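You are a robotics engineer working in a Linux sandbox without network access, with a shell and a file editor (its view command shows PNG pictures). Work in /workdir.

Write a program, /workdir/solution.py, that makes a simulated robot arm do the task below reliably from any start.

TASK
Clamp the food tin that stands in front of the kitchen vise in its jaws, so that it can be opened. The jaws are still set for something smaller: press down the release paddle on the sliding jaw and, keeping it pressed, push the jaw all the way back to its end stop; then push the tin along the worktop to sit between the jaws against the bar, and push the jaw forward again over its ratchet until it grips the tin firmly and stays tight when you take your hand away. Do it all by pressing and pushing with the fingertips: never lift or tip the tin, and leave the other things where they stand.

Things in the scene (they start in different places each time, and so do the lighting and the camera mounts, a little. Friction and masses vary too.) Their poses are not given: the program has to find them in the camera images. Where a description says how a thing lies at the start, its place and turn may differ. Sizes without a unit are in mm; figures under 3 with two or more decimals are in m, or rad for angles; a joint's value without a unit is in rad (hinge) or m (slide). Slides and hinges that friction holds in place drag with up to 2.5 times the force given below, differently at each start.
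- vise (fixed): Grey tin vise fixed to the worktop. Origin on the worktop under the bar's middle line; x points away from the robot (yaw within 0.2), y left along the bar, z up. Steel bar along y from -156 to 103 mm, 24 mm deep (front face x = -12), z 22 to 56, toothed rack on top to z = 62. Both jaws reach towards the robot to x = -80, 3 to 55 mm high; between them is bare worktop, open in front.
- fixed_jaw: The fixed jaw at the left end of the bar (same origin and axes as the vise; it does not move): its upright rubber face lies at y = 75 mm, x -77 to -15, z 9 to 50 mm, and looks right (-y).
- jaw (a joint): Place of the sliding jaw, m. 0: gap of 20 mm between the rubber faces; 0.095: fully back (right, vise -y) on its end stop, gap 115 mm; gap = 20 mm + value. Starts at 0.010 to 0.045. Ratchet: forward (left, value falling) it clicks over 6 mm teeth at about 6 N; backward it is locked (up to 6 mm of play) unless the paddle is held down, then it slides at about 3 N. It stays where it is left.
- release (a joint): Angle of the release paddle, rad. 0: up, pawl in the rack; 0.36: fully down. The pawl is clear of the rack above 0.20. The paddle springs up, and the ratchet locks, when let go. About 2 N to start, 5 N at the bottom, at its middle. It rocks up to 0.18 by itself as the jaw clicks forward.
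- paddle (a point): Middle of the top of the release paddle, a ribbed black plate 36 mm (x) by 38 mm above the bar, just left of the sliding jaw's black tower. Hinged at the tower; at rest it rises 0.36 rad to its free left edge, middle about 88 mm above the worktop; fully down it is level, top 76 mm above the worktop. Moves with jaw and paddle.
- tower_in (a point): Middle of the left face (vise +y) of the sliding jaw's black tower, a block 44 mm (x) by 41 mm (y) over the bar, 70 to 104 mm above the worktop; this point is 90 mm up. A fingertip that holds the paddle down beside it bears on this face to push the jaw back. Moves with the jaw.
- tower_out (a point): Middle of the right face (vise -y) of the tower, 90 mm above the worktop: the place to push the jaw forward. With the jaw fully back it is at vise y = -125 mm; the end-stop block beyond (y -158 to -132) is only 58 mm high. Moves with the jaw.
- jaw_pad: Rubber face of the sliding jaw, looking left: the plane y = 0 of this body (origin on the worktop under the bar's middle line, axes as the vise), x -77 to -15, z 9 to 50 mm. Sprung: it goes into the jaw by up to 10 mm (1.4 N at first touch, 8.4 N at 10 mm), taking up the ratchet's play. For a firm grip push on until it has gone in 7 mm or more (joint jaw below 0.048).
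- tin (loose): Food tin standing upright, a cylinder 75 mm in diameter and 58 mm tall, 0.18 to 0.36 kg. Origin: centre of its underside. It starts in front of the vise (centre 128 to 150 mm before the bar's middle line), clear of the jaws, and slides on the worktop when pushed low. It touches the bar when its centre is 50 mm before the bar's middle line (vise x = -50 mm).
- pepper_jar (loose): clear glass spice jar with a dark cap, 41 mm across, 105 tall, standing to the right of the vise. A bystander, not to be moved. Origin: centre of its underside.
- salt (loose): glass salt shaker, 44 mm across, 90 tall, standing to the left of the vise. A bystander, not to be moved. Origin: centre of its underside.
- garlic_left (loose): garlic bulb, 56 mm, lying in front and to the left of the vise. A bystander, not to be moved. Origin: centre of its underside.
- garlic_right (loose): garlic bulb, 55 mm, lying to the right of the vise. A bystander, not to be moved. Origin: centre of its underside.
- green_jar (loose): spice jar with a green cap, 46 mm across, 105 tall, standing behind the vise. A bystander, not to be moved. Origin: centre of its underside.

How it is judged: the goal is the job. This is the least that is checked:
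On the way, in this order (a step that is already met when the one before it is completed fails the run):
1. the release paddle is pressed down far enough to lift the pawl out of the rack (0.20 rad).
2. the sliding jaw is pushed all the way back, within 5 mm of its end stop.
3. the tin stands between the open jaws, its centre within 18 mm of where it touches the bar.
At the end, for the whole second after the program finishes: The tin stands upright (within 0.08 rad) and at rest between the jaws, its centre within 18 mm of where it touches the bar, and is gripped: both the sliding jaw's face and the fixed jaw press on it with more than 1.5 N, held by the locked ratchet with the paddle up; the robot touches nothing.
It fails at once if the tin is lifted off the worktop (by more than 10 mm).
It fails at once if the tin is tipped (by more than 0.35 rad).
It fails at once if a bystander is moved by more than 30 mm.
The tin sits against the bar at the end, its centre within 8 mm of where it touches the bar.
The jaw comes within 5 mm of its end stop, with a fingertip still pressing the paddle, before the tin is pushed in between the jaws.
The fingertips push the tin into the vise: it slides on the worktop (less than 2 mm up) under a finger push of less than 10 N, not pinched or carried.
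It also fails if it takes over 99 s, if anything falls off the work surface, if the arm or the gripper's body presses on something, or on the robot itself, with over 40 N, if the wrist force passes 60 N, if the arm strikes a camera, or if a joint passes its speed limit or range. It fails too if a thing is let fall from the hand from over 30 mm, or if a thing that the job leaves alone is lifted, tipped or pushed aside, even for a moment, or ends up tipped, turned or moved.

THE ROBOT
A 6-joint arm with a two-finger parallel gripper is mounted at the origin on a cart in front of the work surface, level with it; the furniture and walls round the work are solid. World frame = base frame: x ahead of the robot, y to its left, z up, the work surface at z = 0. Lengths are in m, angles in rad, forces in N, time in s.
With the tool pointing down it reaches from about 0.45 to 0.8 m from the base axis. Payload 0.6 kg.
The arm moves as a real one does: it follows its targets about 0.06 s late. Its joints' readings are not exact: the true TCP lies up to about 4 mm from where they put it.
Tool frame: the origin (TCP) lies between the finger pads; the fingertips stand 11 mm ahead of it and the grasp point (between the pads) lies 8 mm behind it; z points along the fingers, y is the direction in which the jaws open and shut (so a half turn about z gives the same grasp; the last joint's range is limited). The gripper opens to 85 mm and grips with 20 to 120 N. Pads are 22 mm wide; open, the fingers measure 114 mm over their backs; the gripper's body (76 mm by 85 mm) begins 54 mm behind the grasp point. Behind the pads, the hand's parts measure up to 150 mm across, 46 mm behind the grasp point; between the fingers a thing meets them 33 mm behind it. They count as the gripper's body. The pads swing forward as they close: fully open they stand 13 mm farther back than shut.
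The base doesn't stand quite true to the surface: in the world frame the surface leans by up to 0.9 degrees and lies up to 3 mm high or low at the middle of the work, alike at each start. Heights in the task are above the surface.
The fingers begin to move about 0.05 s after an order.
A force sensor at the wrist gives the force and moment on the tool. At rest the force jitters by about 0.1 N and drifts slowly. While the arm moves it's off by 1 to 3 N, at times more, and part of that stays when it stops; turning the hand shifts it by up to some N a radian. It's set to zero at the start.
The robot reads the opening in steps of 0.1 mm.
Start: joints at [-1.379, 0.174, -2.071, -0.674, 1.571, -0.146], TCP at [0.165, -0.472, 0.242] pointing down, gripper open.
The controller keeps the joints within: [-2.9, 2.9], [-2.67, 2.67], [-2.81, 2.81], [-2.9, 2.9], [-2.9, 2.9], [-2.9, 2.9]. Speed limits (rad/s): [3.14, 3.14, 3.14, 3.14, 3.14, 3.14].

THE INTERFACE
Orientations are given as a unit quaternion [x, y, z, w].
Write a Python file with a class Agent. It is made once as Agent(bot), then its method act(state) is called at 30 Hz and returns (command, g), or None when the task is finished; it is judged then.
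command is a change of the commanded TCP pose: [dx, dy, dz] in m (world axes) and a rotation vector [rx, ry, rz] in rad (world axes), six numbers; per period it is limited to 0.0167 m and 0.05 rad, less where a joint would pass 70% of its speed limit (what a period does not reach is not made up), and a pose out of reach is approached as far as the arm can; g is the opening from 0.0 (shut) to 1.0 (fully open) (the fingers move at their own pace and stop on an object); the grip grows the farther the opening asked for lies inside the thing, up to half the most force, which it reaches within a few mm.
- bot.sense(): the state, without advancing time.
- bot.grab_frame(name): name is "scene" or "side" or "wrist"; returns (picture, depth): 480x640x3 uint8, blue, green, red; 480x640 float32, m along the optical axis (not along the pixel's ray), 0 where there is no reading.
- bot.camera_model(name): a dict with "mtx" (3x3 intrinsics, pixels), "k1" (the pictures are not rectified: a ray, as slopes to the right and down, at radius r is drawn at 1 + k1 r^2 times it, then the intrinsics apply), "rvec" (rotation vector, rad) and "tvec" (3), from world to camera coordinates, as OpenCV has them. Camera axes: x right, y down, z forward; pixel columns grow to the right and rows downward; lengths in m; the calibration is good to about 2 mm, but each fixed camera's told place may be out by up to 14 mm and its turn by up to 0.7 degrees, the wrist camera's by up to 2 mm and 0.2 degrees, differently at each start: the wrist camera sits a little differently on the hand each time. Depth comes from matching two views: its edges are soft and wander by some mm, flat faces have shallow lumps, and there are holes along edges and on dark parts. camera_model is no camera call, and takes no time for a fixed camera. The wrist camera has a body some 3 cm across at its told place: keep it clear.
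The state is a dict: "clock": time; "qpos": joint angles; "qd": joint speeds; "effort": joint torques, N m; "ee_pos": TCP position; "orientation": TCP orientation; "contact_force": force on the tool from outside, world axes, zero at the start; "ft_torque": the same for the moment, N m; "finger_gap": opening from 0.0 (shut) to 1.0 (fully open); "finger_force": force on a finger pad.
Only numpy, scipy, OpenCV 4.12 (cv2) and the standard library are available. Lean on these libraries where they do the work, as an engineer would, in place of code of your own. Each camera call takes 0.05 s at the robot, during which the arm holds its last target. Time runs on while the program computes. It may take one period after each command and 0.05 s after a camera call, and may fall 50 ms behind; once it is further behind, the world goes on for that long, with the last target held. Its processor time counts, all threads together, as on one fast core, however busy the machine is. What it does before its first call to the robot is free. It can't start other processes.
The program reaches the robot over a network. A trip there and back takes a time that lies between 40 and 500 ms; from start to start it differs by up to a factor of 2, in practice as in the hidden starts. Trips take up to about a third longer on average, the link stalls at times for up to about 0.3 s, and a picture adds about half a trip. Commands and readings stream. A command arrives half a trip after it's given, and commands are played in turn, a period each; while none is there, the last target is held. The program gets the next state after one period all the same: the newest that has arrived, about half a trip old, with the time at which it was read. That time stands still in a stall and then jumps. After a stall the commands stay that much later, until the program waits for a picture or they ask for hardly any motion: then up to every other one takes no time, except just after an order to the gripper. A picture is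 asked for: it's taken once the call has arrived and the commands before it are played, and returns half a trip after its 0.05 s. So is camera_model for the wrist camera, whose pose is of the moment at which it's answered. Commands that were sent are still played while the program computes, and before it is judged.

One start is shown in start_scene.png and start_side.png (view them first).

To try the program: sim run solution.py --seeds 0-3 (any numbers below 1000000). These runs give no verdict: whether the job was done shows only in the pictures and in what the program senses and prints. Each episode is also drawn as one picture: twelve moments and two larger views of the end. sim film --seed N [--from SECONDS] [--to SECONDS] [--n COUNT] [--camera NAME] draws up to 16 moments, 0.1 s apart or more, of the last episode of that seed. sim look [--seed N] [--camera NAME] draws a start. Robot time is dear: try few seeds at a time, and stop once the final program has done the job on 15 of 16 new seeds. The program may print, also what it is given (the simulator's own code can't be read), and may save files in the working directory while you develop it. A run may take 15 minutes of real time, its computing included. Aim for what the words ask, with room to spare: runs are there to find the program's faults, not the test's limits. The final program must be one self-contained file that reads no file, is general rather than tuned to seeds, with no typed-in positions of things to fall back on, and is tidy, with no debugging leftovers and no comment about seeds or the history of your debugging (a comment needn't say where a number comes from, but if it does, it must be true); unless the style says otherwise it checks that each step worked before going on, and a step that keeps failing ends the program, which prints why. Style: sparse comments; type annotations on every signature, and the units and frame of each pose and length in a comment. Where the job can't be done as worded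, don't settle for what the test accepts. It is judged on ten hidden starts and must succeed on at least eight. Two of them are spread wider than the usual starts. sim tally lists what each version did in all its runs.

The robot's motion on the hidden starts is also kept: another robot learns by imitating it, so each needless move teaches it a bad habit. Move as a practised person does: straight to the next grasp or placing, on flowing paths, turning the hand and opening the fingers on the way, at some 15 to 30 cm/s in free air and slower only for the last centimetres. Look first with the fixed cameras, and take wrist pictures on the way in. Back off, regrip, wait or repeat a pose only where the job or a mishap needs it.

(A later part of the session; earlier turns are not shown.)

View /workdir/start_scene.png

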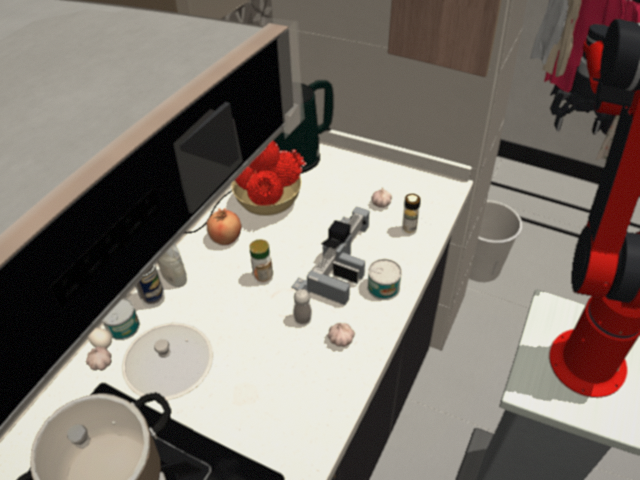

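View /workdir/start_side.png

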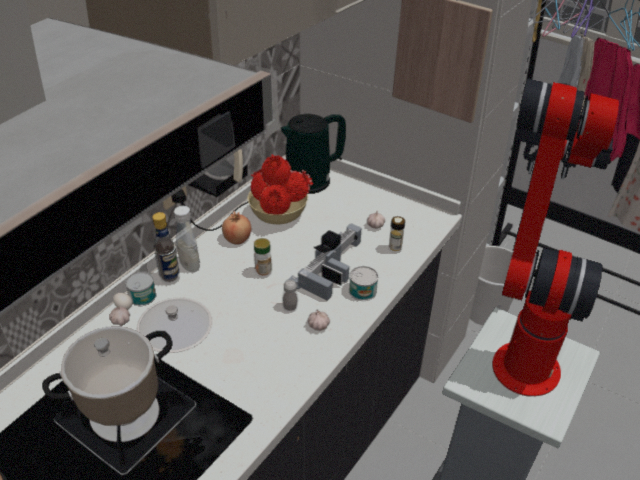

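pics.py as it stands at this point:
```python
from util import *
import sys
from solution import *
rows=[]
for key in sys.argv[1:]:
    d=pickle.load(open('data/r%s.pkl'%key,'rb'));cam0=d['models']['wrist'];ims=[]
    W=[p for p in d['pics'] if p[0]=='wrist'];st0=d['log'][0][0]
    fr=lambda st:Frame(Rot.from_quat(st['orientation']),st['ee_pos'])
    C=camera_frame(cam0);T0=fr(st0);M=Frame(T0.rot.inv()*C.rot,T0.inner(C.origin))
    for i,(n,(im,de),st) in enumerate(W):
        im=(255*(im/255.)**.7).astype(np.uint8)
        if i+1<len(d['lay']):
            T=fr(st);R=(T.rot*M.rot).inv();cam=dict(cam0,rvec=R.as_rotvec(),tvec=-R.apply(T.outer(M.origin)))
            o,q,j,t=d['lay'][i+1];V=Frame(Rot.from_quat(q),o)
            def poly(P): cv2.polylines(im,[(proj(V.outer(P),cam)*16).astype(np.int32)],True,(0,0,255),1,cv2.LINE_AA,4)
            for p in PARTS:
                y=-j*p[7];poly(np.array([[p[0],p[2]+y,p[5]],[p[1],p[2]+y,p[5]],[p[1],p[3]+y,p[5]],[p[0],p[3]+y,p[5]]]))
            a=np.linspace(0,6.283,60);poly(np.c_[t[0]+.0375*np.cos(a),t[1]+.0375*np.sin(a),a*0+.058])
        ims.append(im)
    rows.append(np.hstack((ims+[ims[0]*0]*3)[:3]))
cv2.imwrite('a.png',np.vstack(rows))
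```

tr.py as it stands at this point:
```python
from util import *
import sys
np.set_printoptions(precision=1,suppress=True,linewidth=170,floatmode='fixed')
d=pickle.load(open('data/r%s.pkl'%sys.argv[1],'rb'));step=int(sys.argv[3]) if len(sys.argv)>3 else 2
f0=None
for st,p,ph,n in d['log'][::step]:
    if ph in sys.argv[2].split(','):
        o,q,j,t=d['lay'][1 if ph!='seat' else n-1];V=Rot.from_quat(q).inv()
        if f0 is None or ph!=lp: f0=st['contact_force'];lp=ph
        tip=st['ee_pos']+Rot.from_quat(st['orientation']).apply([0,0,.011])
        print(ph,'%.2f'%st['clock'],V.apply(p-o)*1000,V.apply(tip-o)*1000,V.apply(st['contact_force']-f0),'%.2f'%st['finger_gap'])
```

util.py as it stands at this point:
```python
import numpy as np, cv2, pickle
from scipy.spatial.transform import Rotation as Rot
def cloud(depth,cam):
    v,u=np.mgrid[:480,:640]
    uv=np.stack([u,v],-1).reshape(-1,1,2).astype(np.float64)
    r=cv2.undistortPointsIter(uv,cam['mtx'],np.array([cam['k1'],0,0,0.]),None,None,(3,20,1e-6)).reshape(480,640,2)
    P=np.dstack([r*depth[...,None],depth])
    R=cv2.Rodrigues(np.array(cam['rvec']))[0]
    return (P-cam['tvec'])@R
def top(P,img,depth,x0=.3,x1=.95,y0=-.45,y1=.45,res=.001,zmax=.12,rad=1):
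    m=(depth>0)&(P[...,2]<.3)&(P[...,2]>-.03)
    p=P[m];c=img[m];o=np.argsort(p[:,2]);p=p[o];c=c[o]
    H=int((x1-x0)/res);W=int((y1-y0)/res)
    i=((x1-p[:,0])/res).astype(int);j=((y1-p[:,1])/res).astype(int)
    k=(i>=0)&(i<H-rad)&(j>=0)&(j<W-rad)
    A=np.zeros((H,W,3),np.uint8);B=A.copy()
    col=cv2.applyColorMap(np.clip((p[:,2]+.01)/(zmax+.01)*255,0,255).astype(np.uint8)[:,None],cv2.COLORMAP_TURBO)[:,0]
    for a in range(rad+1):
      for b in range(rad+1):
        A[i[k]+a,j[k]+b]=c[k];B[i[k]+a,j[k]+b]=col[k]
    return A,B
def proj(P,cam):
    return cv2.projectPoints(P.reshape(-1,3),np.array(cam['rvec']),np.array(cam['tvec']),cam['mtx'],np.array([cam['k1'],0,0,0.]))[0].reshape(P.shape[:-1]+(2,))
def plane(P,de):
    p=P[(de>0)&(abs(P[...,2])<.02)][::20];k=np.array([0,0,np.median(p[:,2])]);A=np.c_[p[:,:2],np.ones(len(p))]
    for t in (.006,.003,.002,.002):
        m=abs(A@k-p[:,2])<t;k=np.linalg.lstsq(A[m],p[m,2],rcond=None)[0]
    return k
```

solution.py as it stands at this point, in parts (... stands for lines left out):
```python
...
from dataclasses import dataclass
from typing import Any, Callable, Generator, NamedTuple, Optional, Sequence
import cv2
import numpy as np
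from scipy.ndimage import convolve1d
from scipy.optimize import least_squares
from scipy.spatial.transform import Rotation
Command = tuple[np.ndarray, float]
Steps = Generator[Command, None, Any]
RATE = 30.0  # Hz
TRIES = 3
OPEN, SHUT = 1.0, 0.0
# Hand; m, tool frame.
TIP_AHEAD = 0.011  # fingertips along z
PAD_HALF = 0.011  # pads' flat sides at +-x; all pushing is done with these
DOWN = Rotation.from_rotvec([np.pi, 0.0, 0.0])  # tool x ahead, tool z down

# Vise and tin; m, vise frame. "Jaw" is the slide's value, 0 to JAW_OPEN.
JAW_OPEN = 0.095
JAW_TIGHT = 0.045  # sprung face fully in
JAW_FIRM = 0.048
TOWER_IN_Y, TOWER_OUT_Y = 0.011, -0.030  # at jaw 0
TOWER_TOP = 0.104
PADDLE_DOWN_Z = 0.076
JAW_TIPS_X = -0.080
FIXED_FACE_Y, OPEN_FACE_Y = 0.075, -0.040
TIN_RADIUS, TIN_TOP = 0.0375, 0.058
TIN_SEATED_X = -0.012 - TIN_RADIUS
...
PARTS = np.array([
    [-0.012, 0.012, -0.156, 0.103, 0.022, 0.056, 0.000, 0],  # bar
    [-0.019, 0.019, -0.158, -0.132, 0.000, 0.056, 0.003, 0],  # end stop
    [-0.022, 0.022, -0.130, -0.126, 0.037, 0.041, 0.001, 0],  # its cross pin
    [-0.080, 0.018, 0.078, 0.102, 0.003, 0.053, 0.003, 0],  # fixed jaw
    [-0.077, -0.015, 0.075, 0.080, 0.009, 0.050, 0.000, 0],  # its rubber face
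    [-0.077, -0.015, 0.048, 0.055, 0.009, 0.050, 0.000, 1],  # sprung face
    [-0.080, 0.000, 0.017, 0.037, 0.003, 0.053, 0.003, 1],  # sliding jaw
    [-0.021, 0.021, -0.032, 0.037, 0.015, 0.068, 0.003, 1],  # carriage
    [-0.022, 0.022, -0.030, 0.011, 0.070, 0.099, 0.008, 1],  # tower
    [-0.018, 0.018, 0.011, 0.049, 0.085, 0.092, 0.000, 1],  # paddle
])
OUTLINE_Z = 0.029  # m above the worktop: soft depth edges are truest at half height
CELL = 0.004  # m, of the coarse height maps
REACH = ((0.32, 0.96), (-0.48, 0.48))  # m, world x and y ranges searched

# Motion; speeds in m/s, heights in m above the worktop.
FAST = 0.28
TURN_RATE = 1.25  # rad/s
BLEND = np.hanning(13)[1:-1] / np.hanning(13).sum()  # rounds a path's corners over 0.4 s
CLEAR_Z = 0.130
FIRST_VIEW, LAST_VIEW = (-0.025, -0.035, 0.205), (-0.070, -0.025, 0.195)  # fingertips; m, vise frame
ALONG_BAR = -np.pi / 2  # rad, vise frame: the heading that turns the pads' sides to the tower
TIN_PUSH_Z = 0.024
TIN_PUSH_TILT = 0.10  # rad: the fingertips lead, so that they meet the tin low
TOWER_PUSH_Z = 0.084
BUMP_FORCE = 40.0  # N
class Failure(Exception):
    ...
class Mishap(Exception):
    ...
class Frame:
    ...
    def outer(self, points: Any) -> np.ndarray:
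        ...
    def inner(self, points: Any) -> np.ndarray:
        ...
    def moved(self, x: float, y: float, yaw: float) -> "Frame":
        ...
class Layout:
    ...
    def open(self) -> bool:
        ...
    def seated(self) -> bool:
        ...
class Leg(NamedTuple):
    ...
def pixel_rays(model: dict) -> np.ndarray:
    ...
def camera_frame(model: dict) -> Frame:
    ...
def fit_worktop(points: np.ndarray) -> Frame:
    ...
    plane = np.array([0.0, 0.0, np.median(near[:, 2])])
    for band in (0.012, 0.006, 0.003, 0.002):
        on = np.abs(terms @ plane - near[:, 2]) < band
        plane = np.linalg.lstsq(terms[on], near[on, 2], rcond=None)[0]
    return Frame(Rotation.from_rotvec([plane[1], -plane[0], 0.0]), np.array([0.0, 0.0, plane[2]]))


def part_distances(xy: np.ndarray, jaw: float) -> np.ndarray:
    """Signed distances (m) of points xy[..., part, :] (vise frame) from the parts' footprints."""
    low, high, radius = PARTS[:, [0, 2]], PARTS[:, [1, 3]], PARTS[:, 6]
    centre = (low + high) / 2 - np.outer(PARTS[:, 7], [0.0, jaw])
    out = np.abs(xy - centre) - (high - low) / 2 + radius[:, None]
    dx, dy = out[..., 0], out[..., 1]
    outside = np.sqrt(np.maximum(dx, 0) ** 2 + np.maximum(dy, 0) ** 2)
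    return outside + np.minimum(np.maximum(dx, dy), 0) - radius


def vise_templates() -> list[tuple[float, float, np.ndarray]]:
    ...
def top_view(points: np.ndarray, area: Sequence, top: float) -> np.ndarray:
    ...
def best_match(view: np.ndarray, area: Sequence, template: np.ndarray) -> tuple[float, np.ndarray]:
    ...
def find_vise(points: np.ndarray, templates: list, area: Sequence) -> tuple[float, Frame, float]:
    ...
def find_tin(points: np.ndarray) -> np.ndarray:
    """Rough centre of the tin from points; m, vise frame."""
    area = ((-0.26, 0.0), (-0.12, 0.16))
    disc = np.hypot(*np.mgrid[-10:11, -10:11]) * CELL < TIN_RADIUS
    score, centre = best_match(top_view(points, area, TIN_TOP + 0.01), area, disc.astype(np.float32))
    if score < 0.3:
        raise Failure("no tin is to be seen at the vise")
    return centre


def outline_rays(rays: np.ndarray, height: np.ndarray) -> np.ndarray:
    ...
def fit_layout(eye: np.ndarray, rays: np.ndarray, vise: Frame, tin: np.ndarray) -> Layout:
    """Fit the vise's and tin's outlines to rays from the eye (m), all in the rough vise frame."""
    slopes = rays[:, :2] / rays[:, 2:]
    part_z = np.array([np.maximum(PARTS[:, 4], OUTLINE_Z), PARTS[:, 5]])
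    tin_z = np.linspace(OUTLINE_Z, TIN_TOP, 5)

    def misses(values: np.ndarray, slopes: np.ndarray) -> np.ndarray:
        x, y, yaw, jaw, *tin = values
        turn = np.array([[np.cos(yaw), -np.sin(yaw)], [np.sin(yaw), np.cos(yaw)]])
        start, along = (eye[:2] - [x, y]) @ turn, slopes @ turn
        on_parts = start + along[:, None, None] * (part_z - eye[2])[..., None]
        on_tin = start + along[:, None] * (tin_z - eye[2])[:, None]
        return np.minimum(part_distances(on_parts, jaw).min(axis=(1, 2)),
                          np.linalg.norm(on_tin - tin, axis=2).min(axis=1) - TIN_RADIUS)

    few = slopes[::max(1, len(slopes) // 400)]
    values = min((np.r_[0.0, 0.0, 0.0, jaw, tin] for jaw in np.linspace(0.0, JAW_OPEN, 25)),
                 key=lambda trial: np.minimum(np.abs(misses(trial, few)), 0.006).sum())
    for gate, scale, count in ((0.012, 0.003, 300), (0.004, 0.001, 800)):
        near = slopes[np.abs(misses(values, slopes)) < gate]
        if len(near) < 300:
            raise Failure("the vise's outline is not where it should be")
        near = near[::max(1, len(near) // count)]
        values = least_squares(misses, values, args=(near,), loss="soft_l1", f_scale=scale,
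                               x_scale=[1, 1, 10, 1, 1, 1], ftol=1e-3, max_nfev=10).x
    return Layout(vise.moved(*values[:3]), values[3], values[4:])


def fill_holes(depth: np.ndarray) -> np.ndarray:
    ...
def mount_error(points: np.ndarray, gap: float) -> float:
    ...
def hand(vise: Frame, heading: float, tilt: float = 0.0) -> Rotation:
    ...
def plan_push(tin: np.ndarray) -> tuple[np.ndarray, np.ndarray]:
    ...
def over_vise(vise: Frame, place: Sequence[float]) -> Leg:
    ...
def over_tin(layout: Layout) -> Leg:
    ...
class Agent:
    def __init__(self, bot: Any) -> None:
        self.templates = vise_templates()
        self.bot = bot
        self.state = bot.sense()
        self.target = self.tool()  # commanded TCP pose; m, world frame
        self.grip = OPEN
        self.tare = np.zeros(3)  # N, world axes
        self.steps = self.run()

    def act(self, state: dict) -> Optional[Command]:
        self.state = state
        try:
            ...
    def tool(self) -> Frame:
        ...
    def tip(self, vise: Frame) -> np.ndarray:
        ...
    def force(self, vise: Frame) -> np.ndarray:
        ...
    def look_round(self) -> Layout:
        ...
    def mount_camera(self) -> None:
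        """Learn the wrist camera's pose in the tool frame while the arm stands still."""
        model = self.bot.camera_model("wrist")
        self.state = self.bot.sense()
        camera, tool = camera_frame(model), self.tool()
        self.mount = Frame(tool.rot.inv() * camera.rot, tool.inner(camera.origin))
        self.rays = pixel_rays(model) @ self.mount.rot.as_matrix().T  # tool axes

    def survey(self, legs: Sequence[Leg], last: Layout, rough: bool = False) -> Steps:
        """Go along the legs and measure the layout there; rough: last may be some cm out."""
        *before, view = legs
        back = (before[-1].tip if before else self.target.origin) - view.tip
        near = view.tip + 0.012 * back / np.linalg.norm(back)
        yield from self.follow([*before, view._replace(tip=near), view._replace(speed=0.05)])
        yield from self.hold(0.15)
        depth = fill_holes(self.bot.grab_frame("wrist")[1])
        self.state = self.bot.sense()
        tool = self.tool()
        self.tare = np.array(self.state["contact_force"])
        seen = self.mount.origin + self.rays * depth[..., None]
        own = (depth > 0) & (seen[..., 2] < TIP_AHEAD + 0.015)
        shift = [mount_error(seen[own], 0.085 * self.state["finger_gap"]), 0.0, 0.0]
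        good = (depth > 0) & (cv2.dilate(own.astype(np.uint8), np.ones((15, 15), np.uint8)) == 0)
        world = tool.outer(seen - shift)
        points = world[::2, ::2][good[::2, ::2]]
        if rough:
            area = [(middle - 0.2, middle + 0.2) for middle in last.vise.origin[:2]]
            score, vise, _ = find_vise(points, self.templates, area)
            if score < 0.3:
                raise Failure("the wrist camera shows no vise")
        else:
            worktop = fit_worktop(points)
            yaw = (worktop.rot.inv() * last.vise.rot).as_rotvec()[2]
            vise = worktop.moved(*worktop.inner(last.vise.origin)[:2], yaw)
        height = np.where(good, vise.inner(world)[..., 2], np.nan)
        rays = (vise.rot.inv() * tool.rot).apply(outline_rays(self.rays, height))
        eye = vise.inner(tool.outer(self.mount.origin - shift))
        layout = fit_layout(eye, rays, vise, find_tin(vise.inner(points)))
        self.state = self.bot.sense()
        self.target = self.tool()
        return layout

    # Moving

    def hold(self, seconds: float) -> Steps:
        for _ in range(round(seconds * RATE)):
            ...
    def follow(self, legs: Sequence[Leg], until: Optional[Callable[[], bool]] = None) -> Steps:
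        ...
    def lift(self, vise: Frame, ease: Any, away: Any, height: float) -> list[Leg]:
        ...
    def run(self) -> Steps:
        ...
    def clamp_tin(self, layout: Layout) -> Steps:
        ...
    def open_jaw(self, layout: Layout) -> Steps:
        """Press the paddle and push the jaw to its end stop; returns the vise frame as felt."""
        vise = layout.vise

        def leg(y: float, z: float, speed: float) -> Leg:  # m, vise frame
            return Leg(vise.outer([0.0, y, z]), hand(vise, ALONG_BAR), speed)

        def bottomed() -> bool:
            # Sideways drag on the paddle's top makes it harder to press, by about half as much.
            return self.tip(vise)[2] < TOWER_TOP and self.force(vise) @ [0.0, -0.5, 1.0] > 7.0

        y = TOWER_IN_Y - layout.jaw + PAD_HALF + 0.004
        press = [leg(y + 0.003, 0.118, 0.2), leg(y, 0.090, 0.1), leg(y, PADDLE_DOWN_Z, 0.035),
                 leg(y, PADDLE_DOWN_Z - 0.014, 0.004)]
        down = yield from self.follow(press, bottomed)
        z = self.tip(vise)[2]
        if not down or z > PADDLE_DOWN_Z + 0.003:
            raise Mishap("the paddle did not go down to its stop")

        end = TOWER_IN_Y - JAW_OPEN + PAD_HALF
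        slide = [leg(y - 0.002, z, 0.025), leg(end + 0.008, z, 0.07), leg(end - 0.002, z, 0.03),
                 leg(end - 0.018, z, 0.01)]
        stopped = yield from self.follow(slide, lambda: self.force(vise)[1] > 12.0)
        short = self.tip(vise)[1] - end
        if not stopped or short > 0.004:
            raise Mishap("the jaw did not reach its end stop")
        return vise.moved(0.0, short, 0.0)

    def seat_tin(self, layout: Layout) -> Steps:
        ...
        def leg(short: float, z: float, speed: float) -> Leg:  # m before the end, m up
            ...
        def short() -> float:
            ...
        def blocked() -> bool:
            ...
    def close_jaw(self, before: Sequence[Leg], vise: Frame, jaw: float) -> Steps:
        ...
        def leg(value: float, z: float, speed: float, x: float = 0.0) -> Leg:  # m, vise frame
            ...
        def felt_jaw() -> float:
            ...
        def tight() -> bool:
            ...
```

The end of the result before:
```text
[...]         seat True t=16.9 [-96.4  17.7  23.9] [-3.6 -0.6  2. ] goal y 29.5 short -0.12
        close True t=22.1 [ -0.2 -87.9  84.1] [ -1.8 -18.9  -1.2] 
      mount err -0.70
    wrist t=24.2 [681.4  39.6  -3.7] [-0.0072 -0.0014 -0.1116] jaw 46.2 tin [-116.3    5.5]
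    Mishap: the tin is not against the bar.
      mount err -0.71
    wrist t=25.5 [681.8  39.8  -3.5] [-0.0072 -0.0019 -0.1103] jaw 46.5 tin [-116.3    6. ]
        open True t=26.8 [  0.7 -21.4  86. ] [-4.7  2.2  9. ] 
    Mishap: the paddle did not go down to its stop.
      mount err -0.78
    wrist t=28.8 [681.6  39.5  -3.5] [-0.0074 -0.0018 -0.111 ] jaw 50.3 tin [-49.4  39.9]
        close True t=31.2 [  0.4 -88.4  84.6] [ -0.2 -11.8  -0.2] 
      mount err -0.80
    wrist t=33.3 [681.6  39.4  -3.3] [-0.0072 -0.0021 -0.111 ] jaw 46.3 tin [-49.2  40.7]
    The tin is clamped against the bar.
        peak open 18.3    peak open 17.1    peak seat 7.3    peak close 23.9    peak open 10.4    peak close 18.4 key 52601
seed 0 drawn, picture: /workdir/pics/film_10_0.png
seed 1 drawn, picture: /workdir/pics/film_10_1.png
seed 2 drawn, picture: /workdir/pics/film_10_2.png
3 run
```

```bash
cd /workdir; python3 pics.py 51904 56757 52601; python3 tr.py 52601 open 3 | sed -n 15,52p;  python3 tr.py 56757 close,go 2 | awk '$2>20.5 && $2<24.3'
```

View /workdir/a.png

```text
open 5.65 [-0.0 -3.6 75.2] [ 1.5 -1.9 82.4] [-1.4  3.1  4.3] 0.00
open 5.76 [-0.0 -3.6 74.8] [ 1.6 -1.4 79.6] [-0.0  4.2  5.6] -0.00
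open 5.87 [ 0.0 -3.6 74.4] [ 1.6 -1.1 78.3] [-0.2  5.0  5.9] -0.00
open 5.96 [-0.0 -3.6 74.0] [ 1.7 -0.9 78.1] [-0.8  5.6  6.2] -0.00
open 6.06 [-0.0 -3.6 73.6] [ 1.7 -0.9 77.7] [-0.9  5.7  6.5] -0.00
open 6.16 [ 0.0 -3.6 73.2] [ 1.7 -0.9 77.4] [-0.9  5.9  6.4] -0.00
open 6.26 [-0.0 -3.6 72.8] [ 1.7 -0.8 77.0] [-0.8  5.6  6.5] -0.00
open 6.36 [-0.0 -3.6 72.4] [ 1.6 -0.9 76.5] [-1.2  5.8  6.6] -0.00
open 6.46 [ 0.0 -3.6 72.0] [ 1.7 -0.8 76.4] [-2.2  5.7  7.9] 0.00
open 6.56 [-0.0 -3.6 71.6] [ 1.8 -0.8 76.2] [-3.4  5.7  9.2] 0.00
open 6.66 [-0.0 -3.7 71.8] [ 1.8 -0.8 76.1] [-5.8  5.4 11.4] 0.00
open 6.76 [ 0.0 -4.1 72.7] [ 1.9 -0.7 76.0] [-7.5  5.2 13.4] 0.00
open 6.86 [-0.0 -5.4 74.5] [ 1.9 -0.7 76.0] [-9.0  5.1 15.0] 0.00
open 6.96 [ 0.0 -9.0 75.8] [ 1.9 -0.7 76.0] [-8.8  5.2 14.9] 0.00
open 7.06 [  0.0 -15.2  76.1] [ 1.8 -0.8 76.2] [-4.5  6.1 10.3] 0.00
open 7.17 [  0.0 -22.2  76.1] [ 1.7 -2.5 77.1] [-0.1  6.3  6.3] 0.00
open 7.27 [ -0.0 -29.2  76.1] [ 1.7 -6.6 78.2] [-0.1  4.7  6.7] -0.00
open 7.36 [ -0.0 -36.2  76.1] [  1.8 -12.7  78.5] [-0.7  6.7  7.6] -0.00
open 7.44 [ -0.0 -43.2  76.1] [  1.8 -18.5  78.5] [0.1 5.9 6.8] -0.00
open 7.56 [ -0.0 -50.2  76.1] [  1.9 -26.9  78.6] [0.2 6.2 7.4] -0.00
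open 7.66 [ -0.0 -57.1  76.1] [  2.0 -33.9  78.6] [0.4 6.3 7.4] -0.00
open 7.76 [ -0.0 -63.2  76.1] [  2.0 -40.9  78.7] [-0.5  6.4  6.9] -0.00
open 7.86 [  0.0 -67.5  76.1] [  2.1 -48.0  78.7] [-0.5  6.0  7.4] -0.00
open 7.97 [  0.0 -70.6  76.1] [  2.2 -55.5  78.7] [-0.0  5.8  7.6] -0.00
open 8.06 [ -0.0 -73.4  76.1] [  2.2 -61.1  78.7] [-0.1  6.0  7.9] -0.00
open 8.17 [ -0.0 -75.4  76.1] [  2.3 -65.6  78.7] [0.3 5.6 7.4] -0.00
open 8.26 [  0.0 -76.5  76.1] [  2.2 -68.2  78.7] [0.2 6.2 7.2] -0.00
open 8.36 [  0.0 -77.5  76.1] [  2.3 -70.9  78.8] [0.1 6.0 7.3] -0.00
open 8.46 [  0.0 -78.5  76.1] [  2.3 -72.8  78.8] [0.9 5.8 7.2] -0.00
open 8.56 [ -0.0 -79.5  76.1] [  2.3 -73.9  78.7] [0.6 5.9 7.1] -0.00
open 8.66 [  0.0 -80.5  76.1] [  2.3 -74.1  78.8] [0.6 7.3 7.3] -0.00
open 8.76 [  0.0 -81.5  76.1] [  2.3 -74.1  78.8] [0.8 9.0 7.1] -0.00
open 8.86 [  0.0 -82.5  76.1] [  2.3 -74.1  78.8] [ 0.9 10.4  7.1] -0.00
open 25.03 [-70.0 -24.8 195.2] [-69.9 -25.1 196.2] [-0.1  0.4  0.0] 0.00
open 25.56 [-68.0 -24.6 192.9] [-70.1 -24.7 195.2] [-0.1 -0.1 -0.1] 0.00
open 25.66 [-60.3 -24.1 184.3] [-70.0 -24.8 195.2] [-0.0 -0.0  0.0] 0.00
open 25.77 [-47.8 -23.2 170.5] [-69.7 -24.7 195.0] [-0.5 -0.1  0.3] 0.00
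open 25.87 [-34.5 -22.2 155.6] [-66.3 -24.5 192.6] [-0.7  0.1  0.5] 0.00
close 20.52 [  -0.7 -147.4   87.8] [  -9.7 -149.2  125.0] [ 3.2 -2.0  0.3] 0.00
close 20.60 [  -0.2 -145.0   84.9] [  -6.9 -151.5  118.0] [ 2.3 -2.2 -0.8] 0.00
close 20.66 [  -0.0 -142.0   84.1] [  -6.2 -150.5  110.1] [ 2.3 -1.5 -1.4] 0.00
close 20.72 [  -0.0 -138.7   84.0] [  -5.6 -149.6  102.0] [ 2.6 -1.4 -1.4] 0.00
close 20.80 [   0.0 -135.4   84.0] [  -3.7 -148.5   92.4] [ 2.5 -1.6 -1.8] 0.00
close 20.85 [   0.0 -132.0   84.0] [  -2.7 -147.6   87.9] [ 2.6 -1.6 -1.9] 0.00
close 20.92 [   0.0 -128.7   84.0] [  -1.9 -145.9   83.6] [ 2.1 -1.8 -2.5] 0.00
close 20.98 [   0.0 -125.4   84.0] [  -0.8 -143.4   82.7] [ 2.7 -1.4 -2.2] 0.00
close 21.06 [   0.0 -122.0   84.0] [   0.6 -140.0   84.0] [ 2.8 -1.5 -0.9] 0.00
close 21.12 [   0.0 -118.7   84.0] [   0.4 -137.0   84.1] [ 5.0 -5.6 -3.2] 0.00
close 21.20 [  -0.0 -115.4   84.0] [   0.0 -136.4   84.4] [  9.2 -10.6  -7.6] -0.00
close 21.27 [   0.0 -112.0   84.0] [  -0.3 -135.0   84.6] [ 10.4 -12.3  -8.5] -0.00
close 21.32 [   0.0 -108.7   84.0] [  -0.2 -132.0   84.6] [  9.6 -12.0  -7.9] -0.00
close 21.39 [   0.0 -105.4   84.0] [  -0.3 -128.2   84.6] [  6.6 -11.4  -5.7] -0.00
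close 21.46 [   0.0 -102.1   84.0] [  -0.4 -125.5   84.5] [  8.1 -11.2  -5.5] -0.00
close 21.52 [  0.0 -99.0  84.0] [  -0.4 -121.8   84.6] [  5.8 -10.9  -4.4] -0.00
close 21.59 [  0.0 -96.3  84.0] [  -0.4 -118.6   84.5] [ 6.0 -8.8 -4.0] -0.00
close 21.66 [  0.0 -94.0  84.0] [  -0.5 -115.3   84.6] [  6.6 -10.9  -4.6] -0.00
close 21.73 [  0.0 -92.0  84.0] [  -0.5 -111.7   84.5] [ 5.4 -8.0 -3.2] -0.00
close 21.79 [ -0.0 -90.0  84.0] [  -0.6 -108.8   84.5] [  7.6 -11.2  -7.0] -0.00
close 21.84 [ -0.0 -88.0  84.0] [  -0.5 -106.3   84.5] [ 5.0 -8.6 -3.7] -0.00
close 21.92 [  0.0 -86.1  84.0] [  -0.6 -103.2   84.5] [  6.9 -11.5  -6.9] -0.00
close 22.00 [ -0.0 -84.6  84.0] [  -0.6 -100.1   84.4] [ 4.6 -8.3 -4.0] -0.00
close 22.07 [ -0.0 -83.5  84.0] [ -0.6 -97.9  84.5] [  6.5 -11.2  -5.7] -0.00
close 22.12 [ -0.0 -82.7  84.0] [ -0.6 -97.1  84.5] [  7.9 -13.0  -7.5] -0.00
close 22.19 [  0.0 -82.0  84.0] [ -0.6 -95.6  84.5] [  7.6 -12.9  -7.1] -0.00
close 22.26 [  0.0 -81.3  84.0] [ -0.6 -93.5  84.5] [  7.9 -14.5  -6.9] -0.00
close 22.33 [ -0.0 -80.6  84.0] [ -0.7 -92.9  84.5] [ 10.1 -16.1  -8.8] -0.00
close 22.40 [ -0.0 -80.0  84.0] [ -0.7 -92.0  84.5] [ 10.2 -16.1  -9.3] -0.00
close 22.45 [ -0.0 -79.3  84.0] [ -0.7 -91.4  84.5] [ 10.4 -16.5  -9.4] -0.00
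close 22.53 [ -0.0 -78.6  84.0] [ -0.7 -91.0  84.5] [ 11.0 -17.0  -9.7] -0.00
close 22.57 [  0.0 -78.0  84.0] [ -0.7 -90.7  84.5] [ 11.3 -17.1  -9.9] -0.00
close 22.65 [  0.0 -77.3  84.0] [ -0.8 -90.2  84.5] [ 11.3 -17.7 -10.1] -0.00
close 22.72 [  0.0 -76.6  84.0] [ -0.7 -89.0  84.5] [ 10.2 -15.1  -8.8] -0.00
close 22.79 [  0.0 -76.0  84.0] [ -0.7 -88.0  84.5] [ 10.2 -17.1  -9.0] -0.00
close 22.86 [  0.0 -75.3  84.0] [ -0.7 -88.1  84.5] [ 11.6 -17.2  -9.7] -0.00
go 22.93 [ -0.0 -75.4  84.0] [ -0.8 -87.9  84.6] [0.0 0.0 0.0] -0.00
go 22.99 [ -0.0 -76.0  84.0] [ -0.8 -87.7  84.6] [ 0.3 -0.3 -0.0] -0.00
go 23.06 [ -0.1 -77.5  84.1] [ -0.8 -87.2  84.5] [ 0.2 -0.5 -0.3] -0.00
go 23.12 [ -0.2 -79.9  84.1] [ -0.8 -87.0  84.6] [ 1.1 -1.7 -1.1] -0.00
go 23.19 [ -0.3 -82.8  84.2] [ -0.8 -86.9  84.6] [ 2.3 -2.8 -2.0] -0.00
go 23.25 [ -0.5 -85.8  84.4] [ -0.9 -86.9  84.6] [ 2.5 -3.1 -2.1] -0.00
go 23.32 [ -0.6 -88.8  85.6] [ -0.9 -86.9  84.6] [ 2.4 -2.9 -2.2] -0.00
go 23.40 [ -0.7 -91.8  89.9] [ -0.8 -87.0  84.6] [ 2.7 -0.9 -2.0] -0.00
go 23.47 [ -0.9 -94.5  98.3] [ -0.8 -87.0  84.5] [ 1.1  3.1 -0.5] -0.00
go 23.52 [ -2.4 -95.5 109.7] [ -0.9 -86.9  84.7] [-4.3  8.2  3.0] -0.00
go 23.59 [ -6.6 -92.7 121.8] [ -0.9 -87.0  84.6] [-7.3 13.1  6.4] -0.00
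go 23.67 [-14.0 -85.6 133.5] [ -1.0 -87.8  84.8] [-8.9 15.8  8.2] 0.00
go 23.72 [-23.6 -75.5 144.7] [ -1.6 -89.2  85.6] [-10.6  16.5   8.7] 0.00
go 23.78 [-33.8 -64.6 155.8] [ -2.5 -91.1  90.4] [-10.0  17.4   8.5] 0.00
go 23.85 [-44.0 -53.8 166.8] [ -2.5 -93.7 101.3] [-9.8 17.1  8.9] 0.00
go 23.93 [-53.2 -43.9 176.8] [ -3.7 -94.5 117.7] [-8.8 16.1 10.2] 0.00
go 23.99 [-60.3 -36.3 184.5] [ -8.8 -90.3 131.5] [-8.1 17.9 11.0] 0.00
go 24.07 [-64.7 -31.6 189.3] [-19.3 -79.8 144.0] [-10.2  17.7   9.6] 0.00
go 24.13 [-67.2 -29.0 191.9] [-29.8 -68.0 154.8] [-11.0  18.3  10.5] 0.00
go 24.19 [-68.7 -27.4 193.6] [-38.8 -58.1 164.7] [-10.2  17.3  11.0] 0.00
go 24.26 [-69.6 -26.4 194.5] [-48.3 -47.5 175.9] [-9.9 17.7 11.1] 0.00
```

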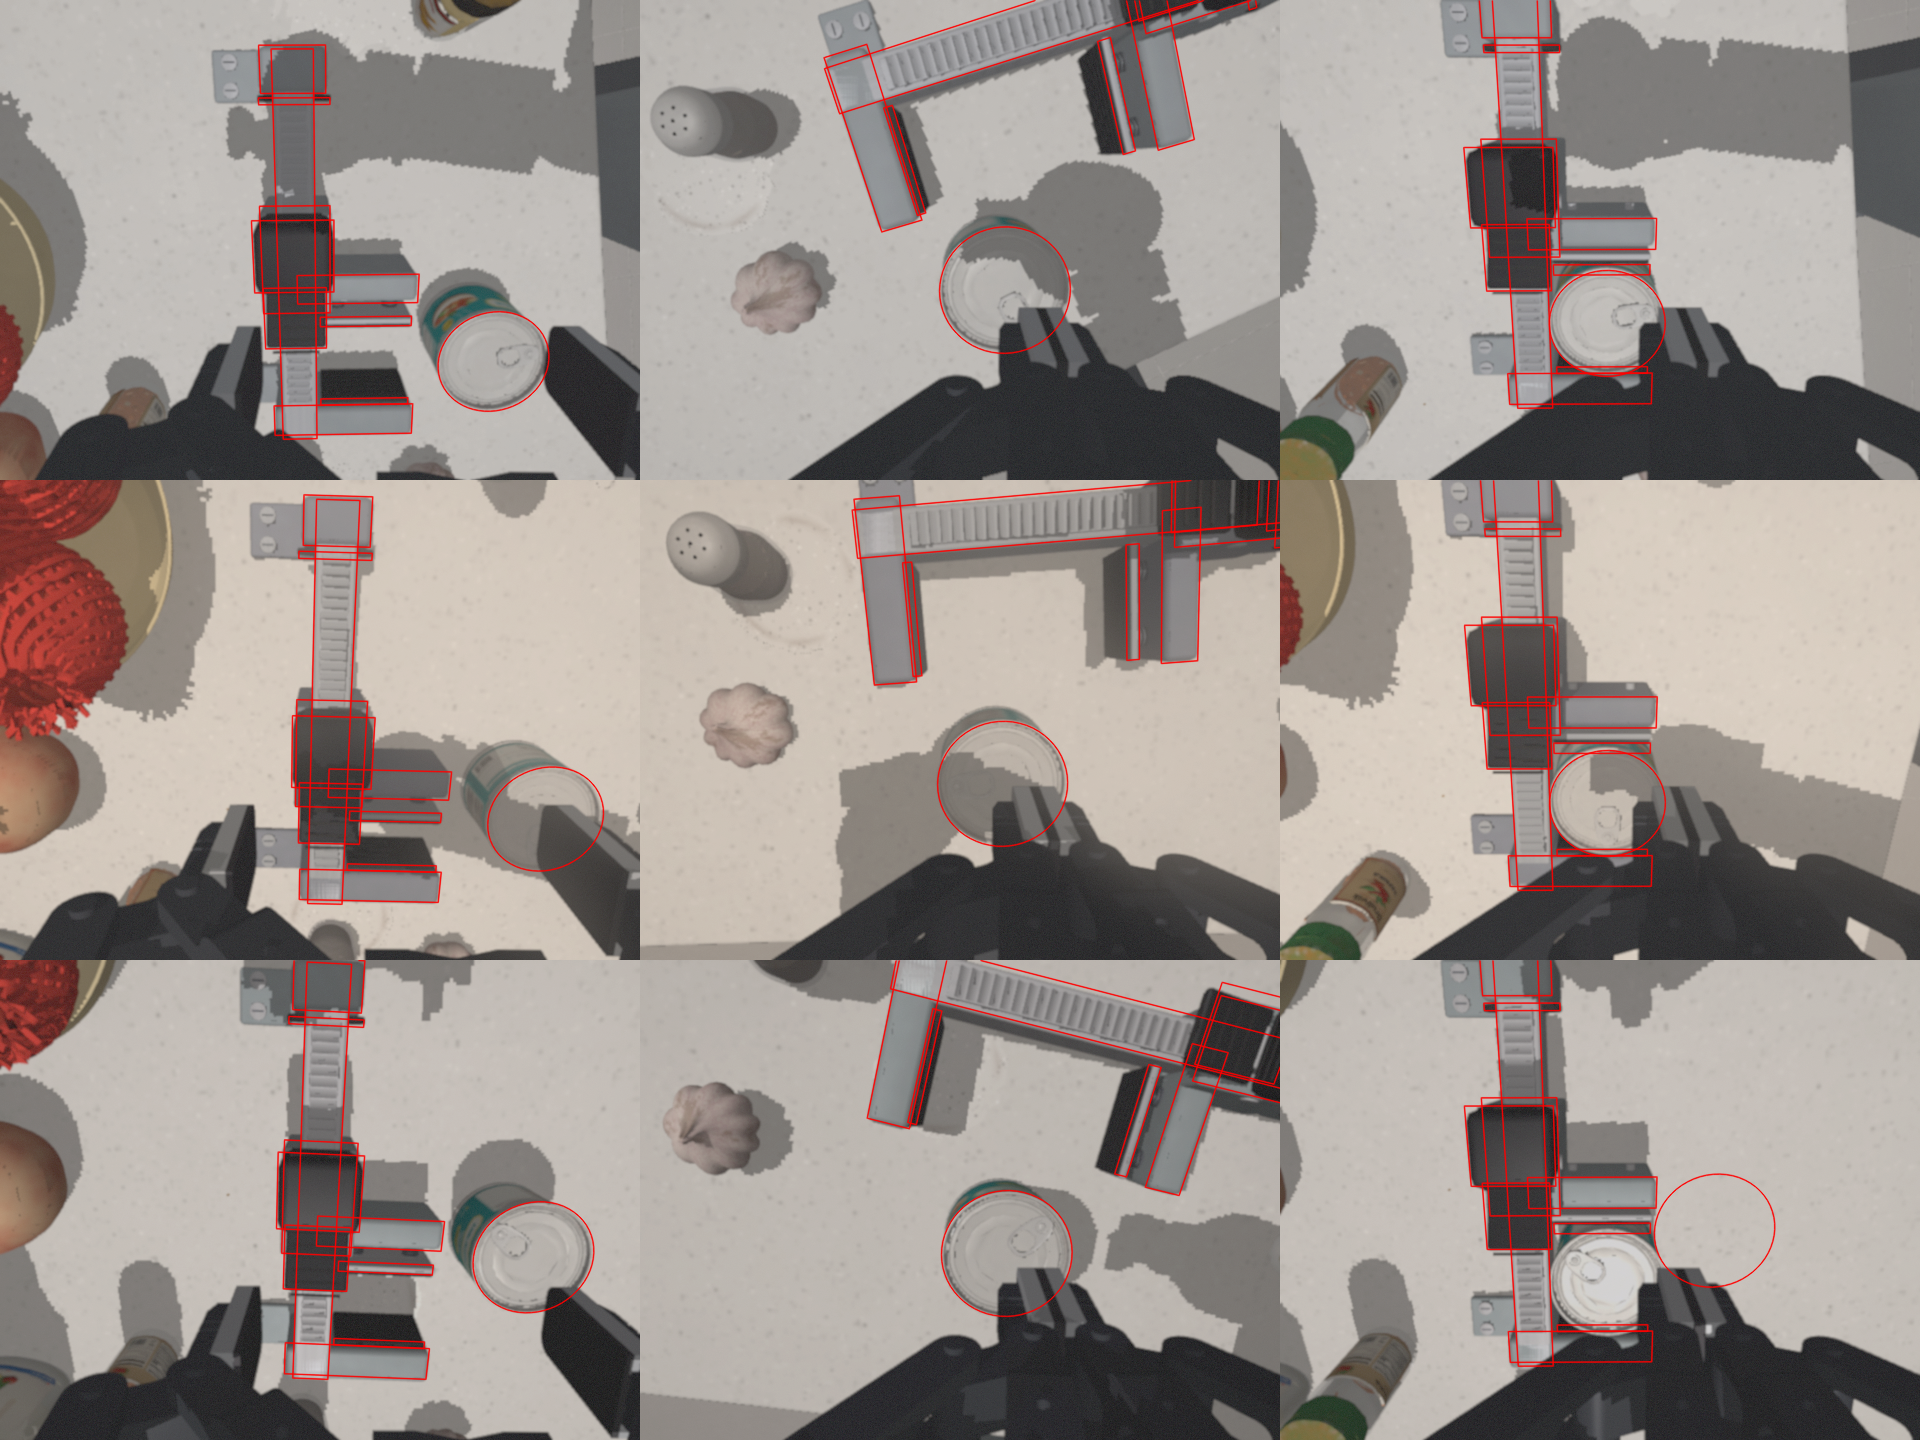

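```bash
cd /workdir; python3 - <<'E'
s=open('solution.py').read()
s=s.replace('''def part_distances(xy: np.ndarray, jaw: float) -> np.ndarray:
    """Signed distances (m) of points xy[..., part, :] (vise frame) from the parts' footprints."""
    low, high, radius = PARTS[:, [0, 2]], PARTS[:, [1, 3]], PARTS[:, 6]
    centre = (low + high) / 2 - np.outer(PARTS[:, 7], [0.0, jaw])
''','''def part_distances(xy: np.ndarray, jaw: float, tin_inside: bool = False) -> np.ndarray:
    """Signed distances (m) of points xy[..., part, :] (vise frame) from the parts' footprints."""
    low, high, radius = PARTS[:, [0, 2]], PARTS[:, [1, 3]], PARTS[:, 6]
    slides = PARTS[:, 7] * jaw
    if tin_inside:
        slides[SPRUNG_FACE] = max(jaw, JAW_ON_TIN)
    centre = (low + high) / 2 - np.outer(slides, [0.0, 1.0])
''')
s=s.replace("OUTLINE_Z = 0.029","SPRUNG_FACE = 5  # its row\nOUTLINE_Z = 0.029").replace("JAW_TIGHT = 0.045","JAW_ON_TIN = 0.055\nJAW_TIGHT = 0.045")
s=s.replace('''    area = ((-0.26, 0.0), (-0.12, 0.16))
    disc = np.hypot(*np.mgrid[-10:11, -10:11]) * CELL < TIN_RADIUS
    score, centre = best_match(top_view(points, area, TIN_TOP + 0.01), area, disc.astype(np.float32))
''','''    area = ((-0.26, 0.0), (-0.12, 0.16))
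    x, y, z = points.T
    fixed = (x > TIN_SEATED_X + TIN_RADIUS) | ((x > JAW_TIPS_X) & (y > FIXED_FACE_Y))
    view = top_view(np.c_[x, y, np.where(fixed, 0.0, z)], area, TIN_TOP + 0.01)
    radii = np.hypot(*np.mgrid[-12:13, -12:13]) * CELL
    disc = (radii < TIN_RADIUS) - 0.7 * ((radii > TIN_RADIUS + 0.002) & (radii < TIN_RADIUS + 0.011))
    score, centre = best_match(view, area, disc.astype(np.float32))
''')
s=s.replace("part_distances(on_parts, jaw).min","part_distances(on_parts, jaw, tin_inside).min")
s=s.replace("    tin_z = np.linspace(OUTLINE_Z, TIN_TOP, 5)\n","    tin_z = np.linspace(OUTLINE_Z, TIN_TOP, 5)\n    tin_inside = tin[0] > JAW_TIPS_X\n")
s=s.replace("    for gate, scale, count in","    play = np.array([0.015, 0.02, 0.1, 0.02, 0.015, 0.015])\n    bounds = (values - play, values + play)\n    for gate, scale, count in")
s=s.replace("""least_squares(misses, values, args=(near,), loss="soft_l1", f_scale=scale,
                               x_scale=[1, 1, 10, 1, 1, 1], ftol=1e-3, max_nfev=10).x""","""least_squares(misses, values, args=(near,), bounds=bounds, x_scale=play,
                               loss="soft_l1", f_scale=scale, ftol=1e-3, gtol=None, max_nfev=12).x""")
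# split the picture work from the motion
a=s.index("        depth = fill_holes(self.bot.grab_frame");b=s.index("        self.state = self.bot.sense()\n        self.target = self.tool()\n        return layout")
body=s[a:b]
s=s[:a]+'''        _, depth = self.bot.grab_frame("wrist")
        self.state = self.bot.sense()
        layout = self.measure(fill_holes(depth), last, rough)
'''+s[b:].replace('''        self.target = self.tool()
        return layout
''','''        self.target = self.tool()
        self.tare = np.array(self.state["contact_force"])
        return layout

    def measure(self, depth: np.ndarray, last: Layout, rough: bool) -> Layout:
        """The layout in a wrist depth picture (m) taken from the present pose."""
        tool = self.tool()
'''+body[body.index("        seen ="):].replace("layout = fit_layout","return fit_layout"),1)
s=s.replace('''        end = TOWER_IN_Y - JAW_OPEN + PAD_HALF
''','''        z -= 0.0015  # the arm gives this much under the paddle's spring
        end = TOWER_IN_Y - JAW_OPEN + PAD_HALF
''')
open('solution.py','w').write(s)
E
cat > off.py <<'E'
from util import *
import sys,glob,time,solution as S
from solution import *
np.set_printoptions(precision=1,suppress=True,linewidth=170,floatmode='fixed')
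T=vise_templates();bm=S.best_match;sc=[]
def b2(*a):
    r=bm(*a);sc.append(r);return r
S.best_match=b2
for f in sorted(glob.glob('data/r*.pkl')):
    d=pickle.load(open(f,'rb'));A=Agent.__new__(Agent);A.templates=T
    class B:
        camera_model=lambda s,n:d['models'][n]
        sense=lambda s:d['log'][0][0]
    A.bot=B();A.mount_camera();print(f)
    n,(im,de),st=d['pics'][0];m=d['models'][n];pts=camera_frame(m).outer((pixel_rays(m)*de[...,None])[de>0]);s_,v,j=find_vise(pts,T,REACH);t=find_tin(v.inner(pts))
    print('  fixed %.2f tin %.2f'%(s_,sc[-1][0]),t*1000);L=Layout(v,j,t)
    for i,(n,(im,de),st) in enumerate([p for p in d['pics'] if p[0]=='wrist']):
        A.state=st;t=time.time();L=A.measure(fill_holes(de),L,i==0)
        print('  ',L.vise.origin*1000,'%.4f'%L.vise.rot.as_rotvec()[2],'jaw %.1f'%(L.jaw*1000),L.tin*1000,'coarse %.2f'%sc[-1][0],sc[-1][1]*1000,'%.2fs'%(time.time()-t))
E
OMP_NUM_THREADS=1 python3 off.py; for k in 56757 52601; do python3 tr.py $k seat 4 | tail -14; done
```

```text
data/r51904.pkl
  fixed 0.51 tin 0.73 [-130.0   46.0]
   [624.0 -91.5   1.7] -0.2041 jaw 35.7 [-132.3   43.7] coarse 0.80 [-134.0   46.0] 0.12s
   [622.7 -92.2   0.4] -0.2013 jaw 95.9 [-132.5   44.0] coarse 0.69 [-134.0   42.0] 0.07s
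   [623.2 -89.9   1.5] -0.2011 jaw 50.2 [-53.3  21.0] coarse 0.69 [-50.0   6.0] 0.11s
data/r52601.pkl
  fixed 0.51 tin 0.76 [-138.0   14.0]
   [682.7  42.1  -3.3] -0.1159 jaw 29.6 [-136.9    8.1] coarse 0.80 [-138.0    6.0] 0.12s
   [682.9  39.9  -3.9] -0.1163 jaw 96.4 [-136.3    7.5] coarse 0.67 [-138.0    6.0] 0.07s
   [682.1  45.3  -4.0] -0.1129 jaw 51.9 [-48.6  21.0] coarse 0.67 [-50.0   6.0] 0.09s
   [682.3  43.4  -3.8] -0.1112 jaw 50.0 [-44.4  17.0] coarse 0.70 [-50.0   2.0] 0.10s
   [682.7  48.4  -3.8] -0.1136 jaw 59.3 [-53.3  17.0] coarse 0.66 [-50.0   2.0] 0.10s
   [682.1  43.3  -3.6] -0.1122 jaw 50.0 [-45.4  13.0] coarse 0.68 [-50.0  -2.0] 0.10s
data/r56757.pkl
  fixed 0.53 tin 0.74 [-142.0   34.0]
   [675.4 -38.8  -0.3] 0.0434 jaw 13.0 [-143.1   34.5] coarse 0.61 [-138.0   38.0] 0.12s
   [673.1 -38.1  -1.3] 0.0432 jaw 96.4 [-142.7   33.4] coarse 0.64 [-146.0   34.0] 0.07s
   [674.2 -37.8  -0.8] 0.0457 jaw 49.1 [-52.1   3.9] coarse 0.67 [-50.0   2.0] 0.09s
seat 16.53 [-98.4  31.1  24.0] [-98.9  31.2  23.8] [-0.9  0.1  0.3] 0.00
seat 16.66 [-98.3  31.1  24.0] [-98.8  31.3  23.8] [-0.9  0.1  0.2] 0.00
seat 16.78 [-98.1  31.1  24.0] [-98.6  31.2  23.8] [-0.9  0.0  0.1] 0.00
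seat 16.93 [-98.0  31.1  24.0] [-98.4  31.2  23.8] [-0.8  0.0  0.0] 0.00
seat 17.06 [-97.9  31.1  24.0] [-98.3  31.2  23.9] [-0.9 -0.0  0.0] 0.00
seat 17.19 [-97.7  31.1  24.0] [-98.2  31.2  23.9] [-0.8  0.1 -0.3] 0.00
seat 17.32 [-97.6  31.0  24.0] [-98.0  31.2  23.9] [-0.7  0.0 -0.2] 0.00
seat 17.47 [-97.5  31.0  24.0] [-97.9  31.2  23.9] [-0.7  0.1 -0.3] 0.00
seat 17.60 [-97.3  31.0  24.0] [-97.7  31.2  23.9] [-0.7  0.0 -0.3] 0.00
seat 17.73 [-97.2  31.0  24.0] [-97.6  31.2  23.9] [-0.7  0.2 -0.3] 0.00
seat 17.85 [-97.1  31.0  24.0] [-97.5  31.2  23.9] [-0.6  0.1 -0.3] 0.00
seat 18.00 [-96.9  31.0  24.0] [-97.3  31.1  23.9] [-1.0  0.2 -0.1] 0.00
seat 18.12 [-96.8  31.0  24.0] [-97.3  31.2  23.9] [-1.5  0.2  0.2] 0.00
seat 18.26 [-96.7  31.0  24.0] [-97.2  31.1  23.9] [-2.3  0.2  0.8] 0.00
seat 15.09 [-98.8  17.0  24.0] [-103.9   15.8   24.0] [-1.7  0.1  1.4] 0.00
seat 15.22 [-97.9  17.2  24.0] [-101.0   16.5   23.9] [-1.3  0.0  1.1] 0.00
seat 15.34 [-97.4  17.3  24.0] [-99.2  17.0  23.9] [-1.2 -0.0  1.3] 0.00
seat 15.48 [-97.3  17.3  24.0] [-98.2  17.3  23.9] [-1.3 -0.2  1.4] 0.00
seat 15.62 [-97.1  17.4  24.0] [-97.6  17.4  24.0] [-1.2 -0.1  1.1] 0.00
seat 15.75 [-97.0  17.4  24.0] [-97.3  17.4  24.0] [-1.3 -0.1  1.0] 0.00
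seat 15.88 [-96.9  17.4  24.0] [-97.3  17.5  24.0] [-1.2 -0.0  0.8] 0.00
seat 16.02 [-96.7  17.5  24.0] [-97.1  17.5  24.0] [-1.1 -0.2  0.8] 0.00
seat 16.16 [-96.6  17.5  24.0] [-97.0  17.5  24.0] [-1.2 -0.0  0.6] 0.00
seat 16.29 [-96.5  17.5  24.0] [-96.8  17.6  24.0] [-1.1 -0.0  0.5] 0.00
seat 16.42 [-96.4  17.6  24.0] [-96.7  17.6  24.0] [-1.1 -0.1  0.5] 0.00
seat 16.56 [-96.2  17.6  24.0] [-96.5  17.6  24.0] [-1.0 -0.1  0.3] 0.00
seat 16.68 [-96.1  17.6  24.0] [-96.5  17.7  24.0] [-1.7 -0.2  0.6] 0.00
seat 16.79 [-96.0  17.7  24.0] [-96.5  17.7  24.0] [-2.2 -0.4  1.1] 0.00
```

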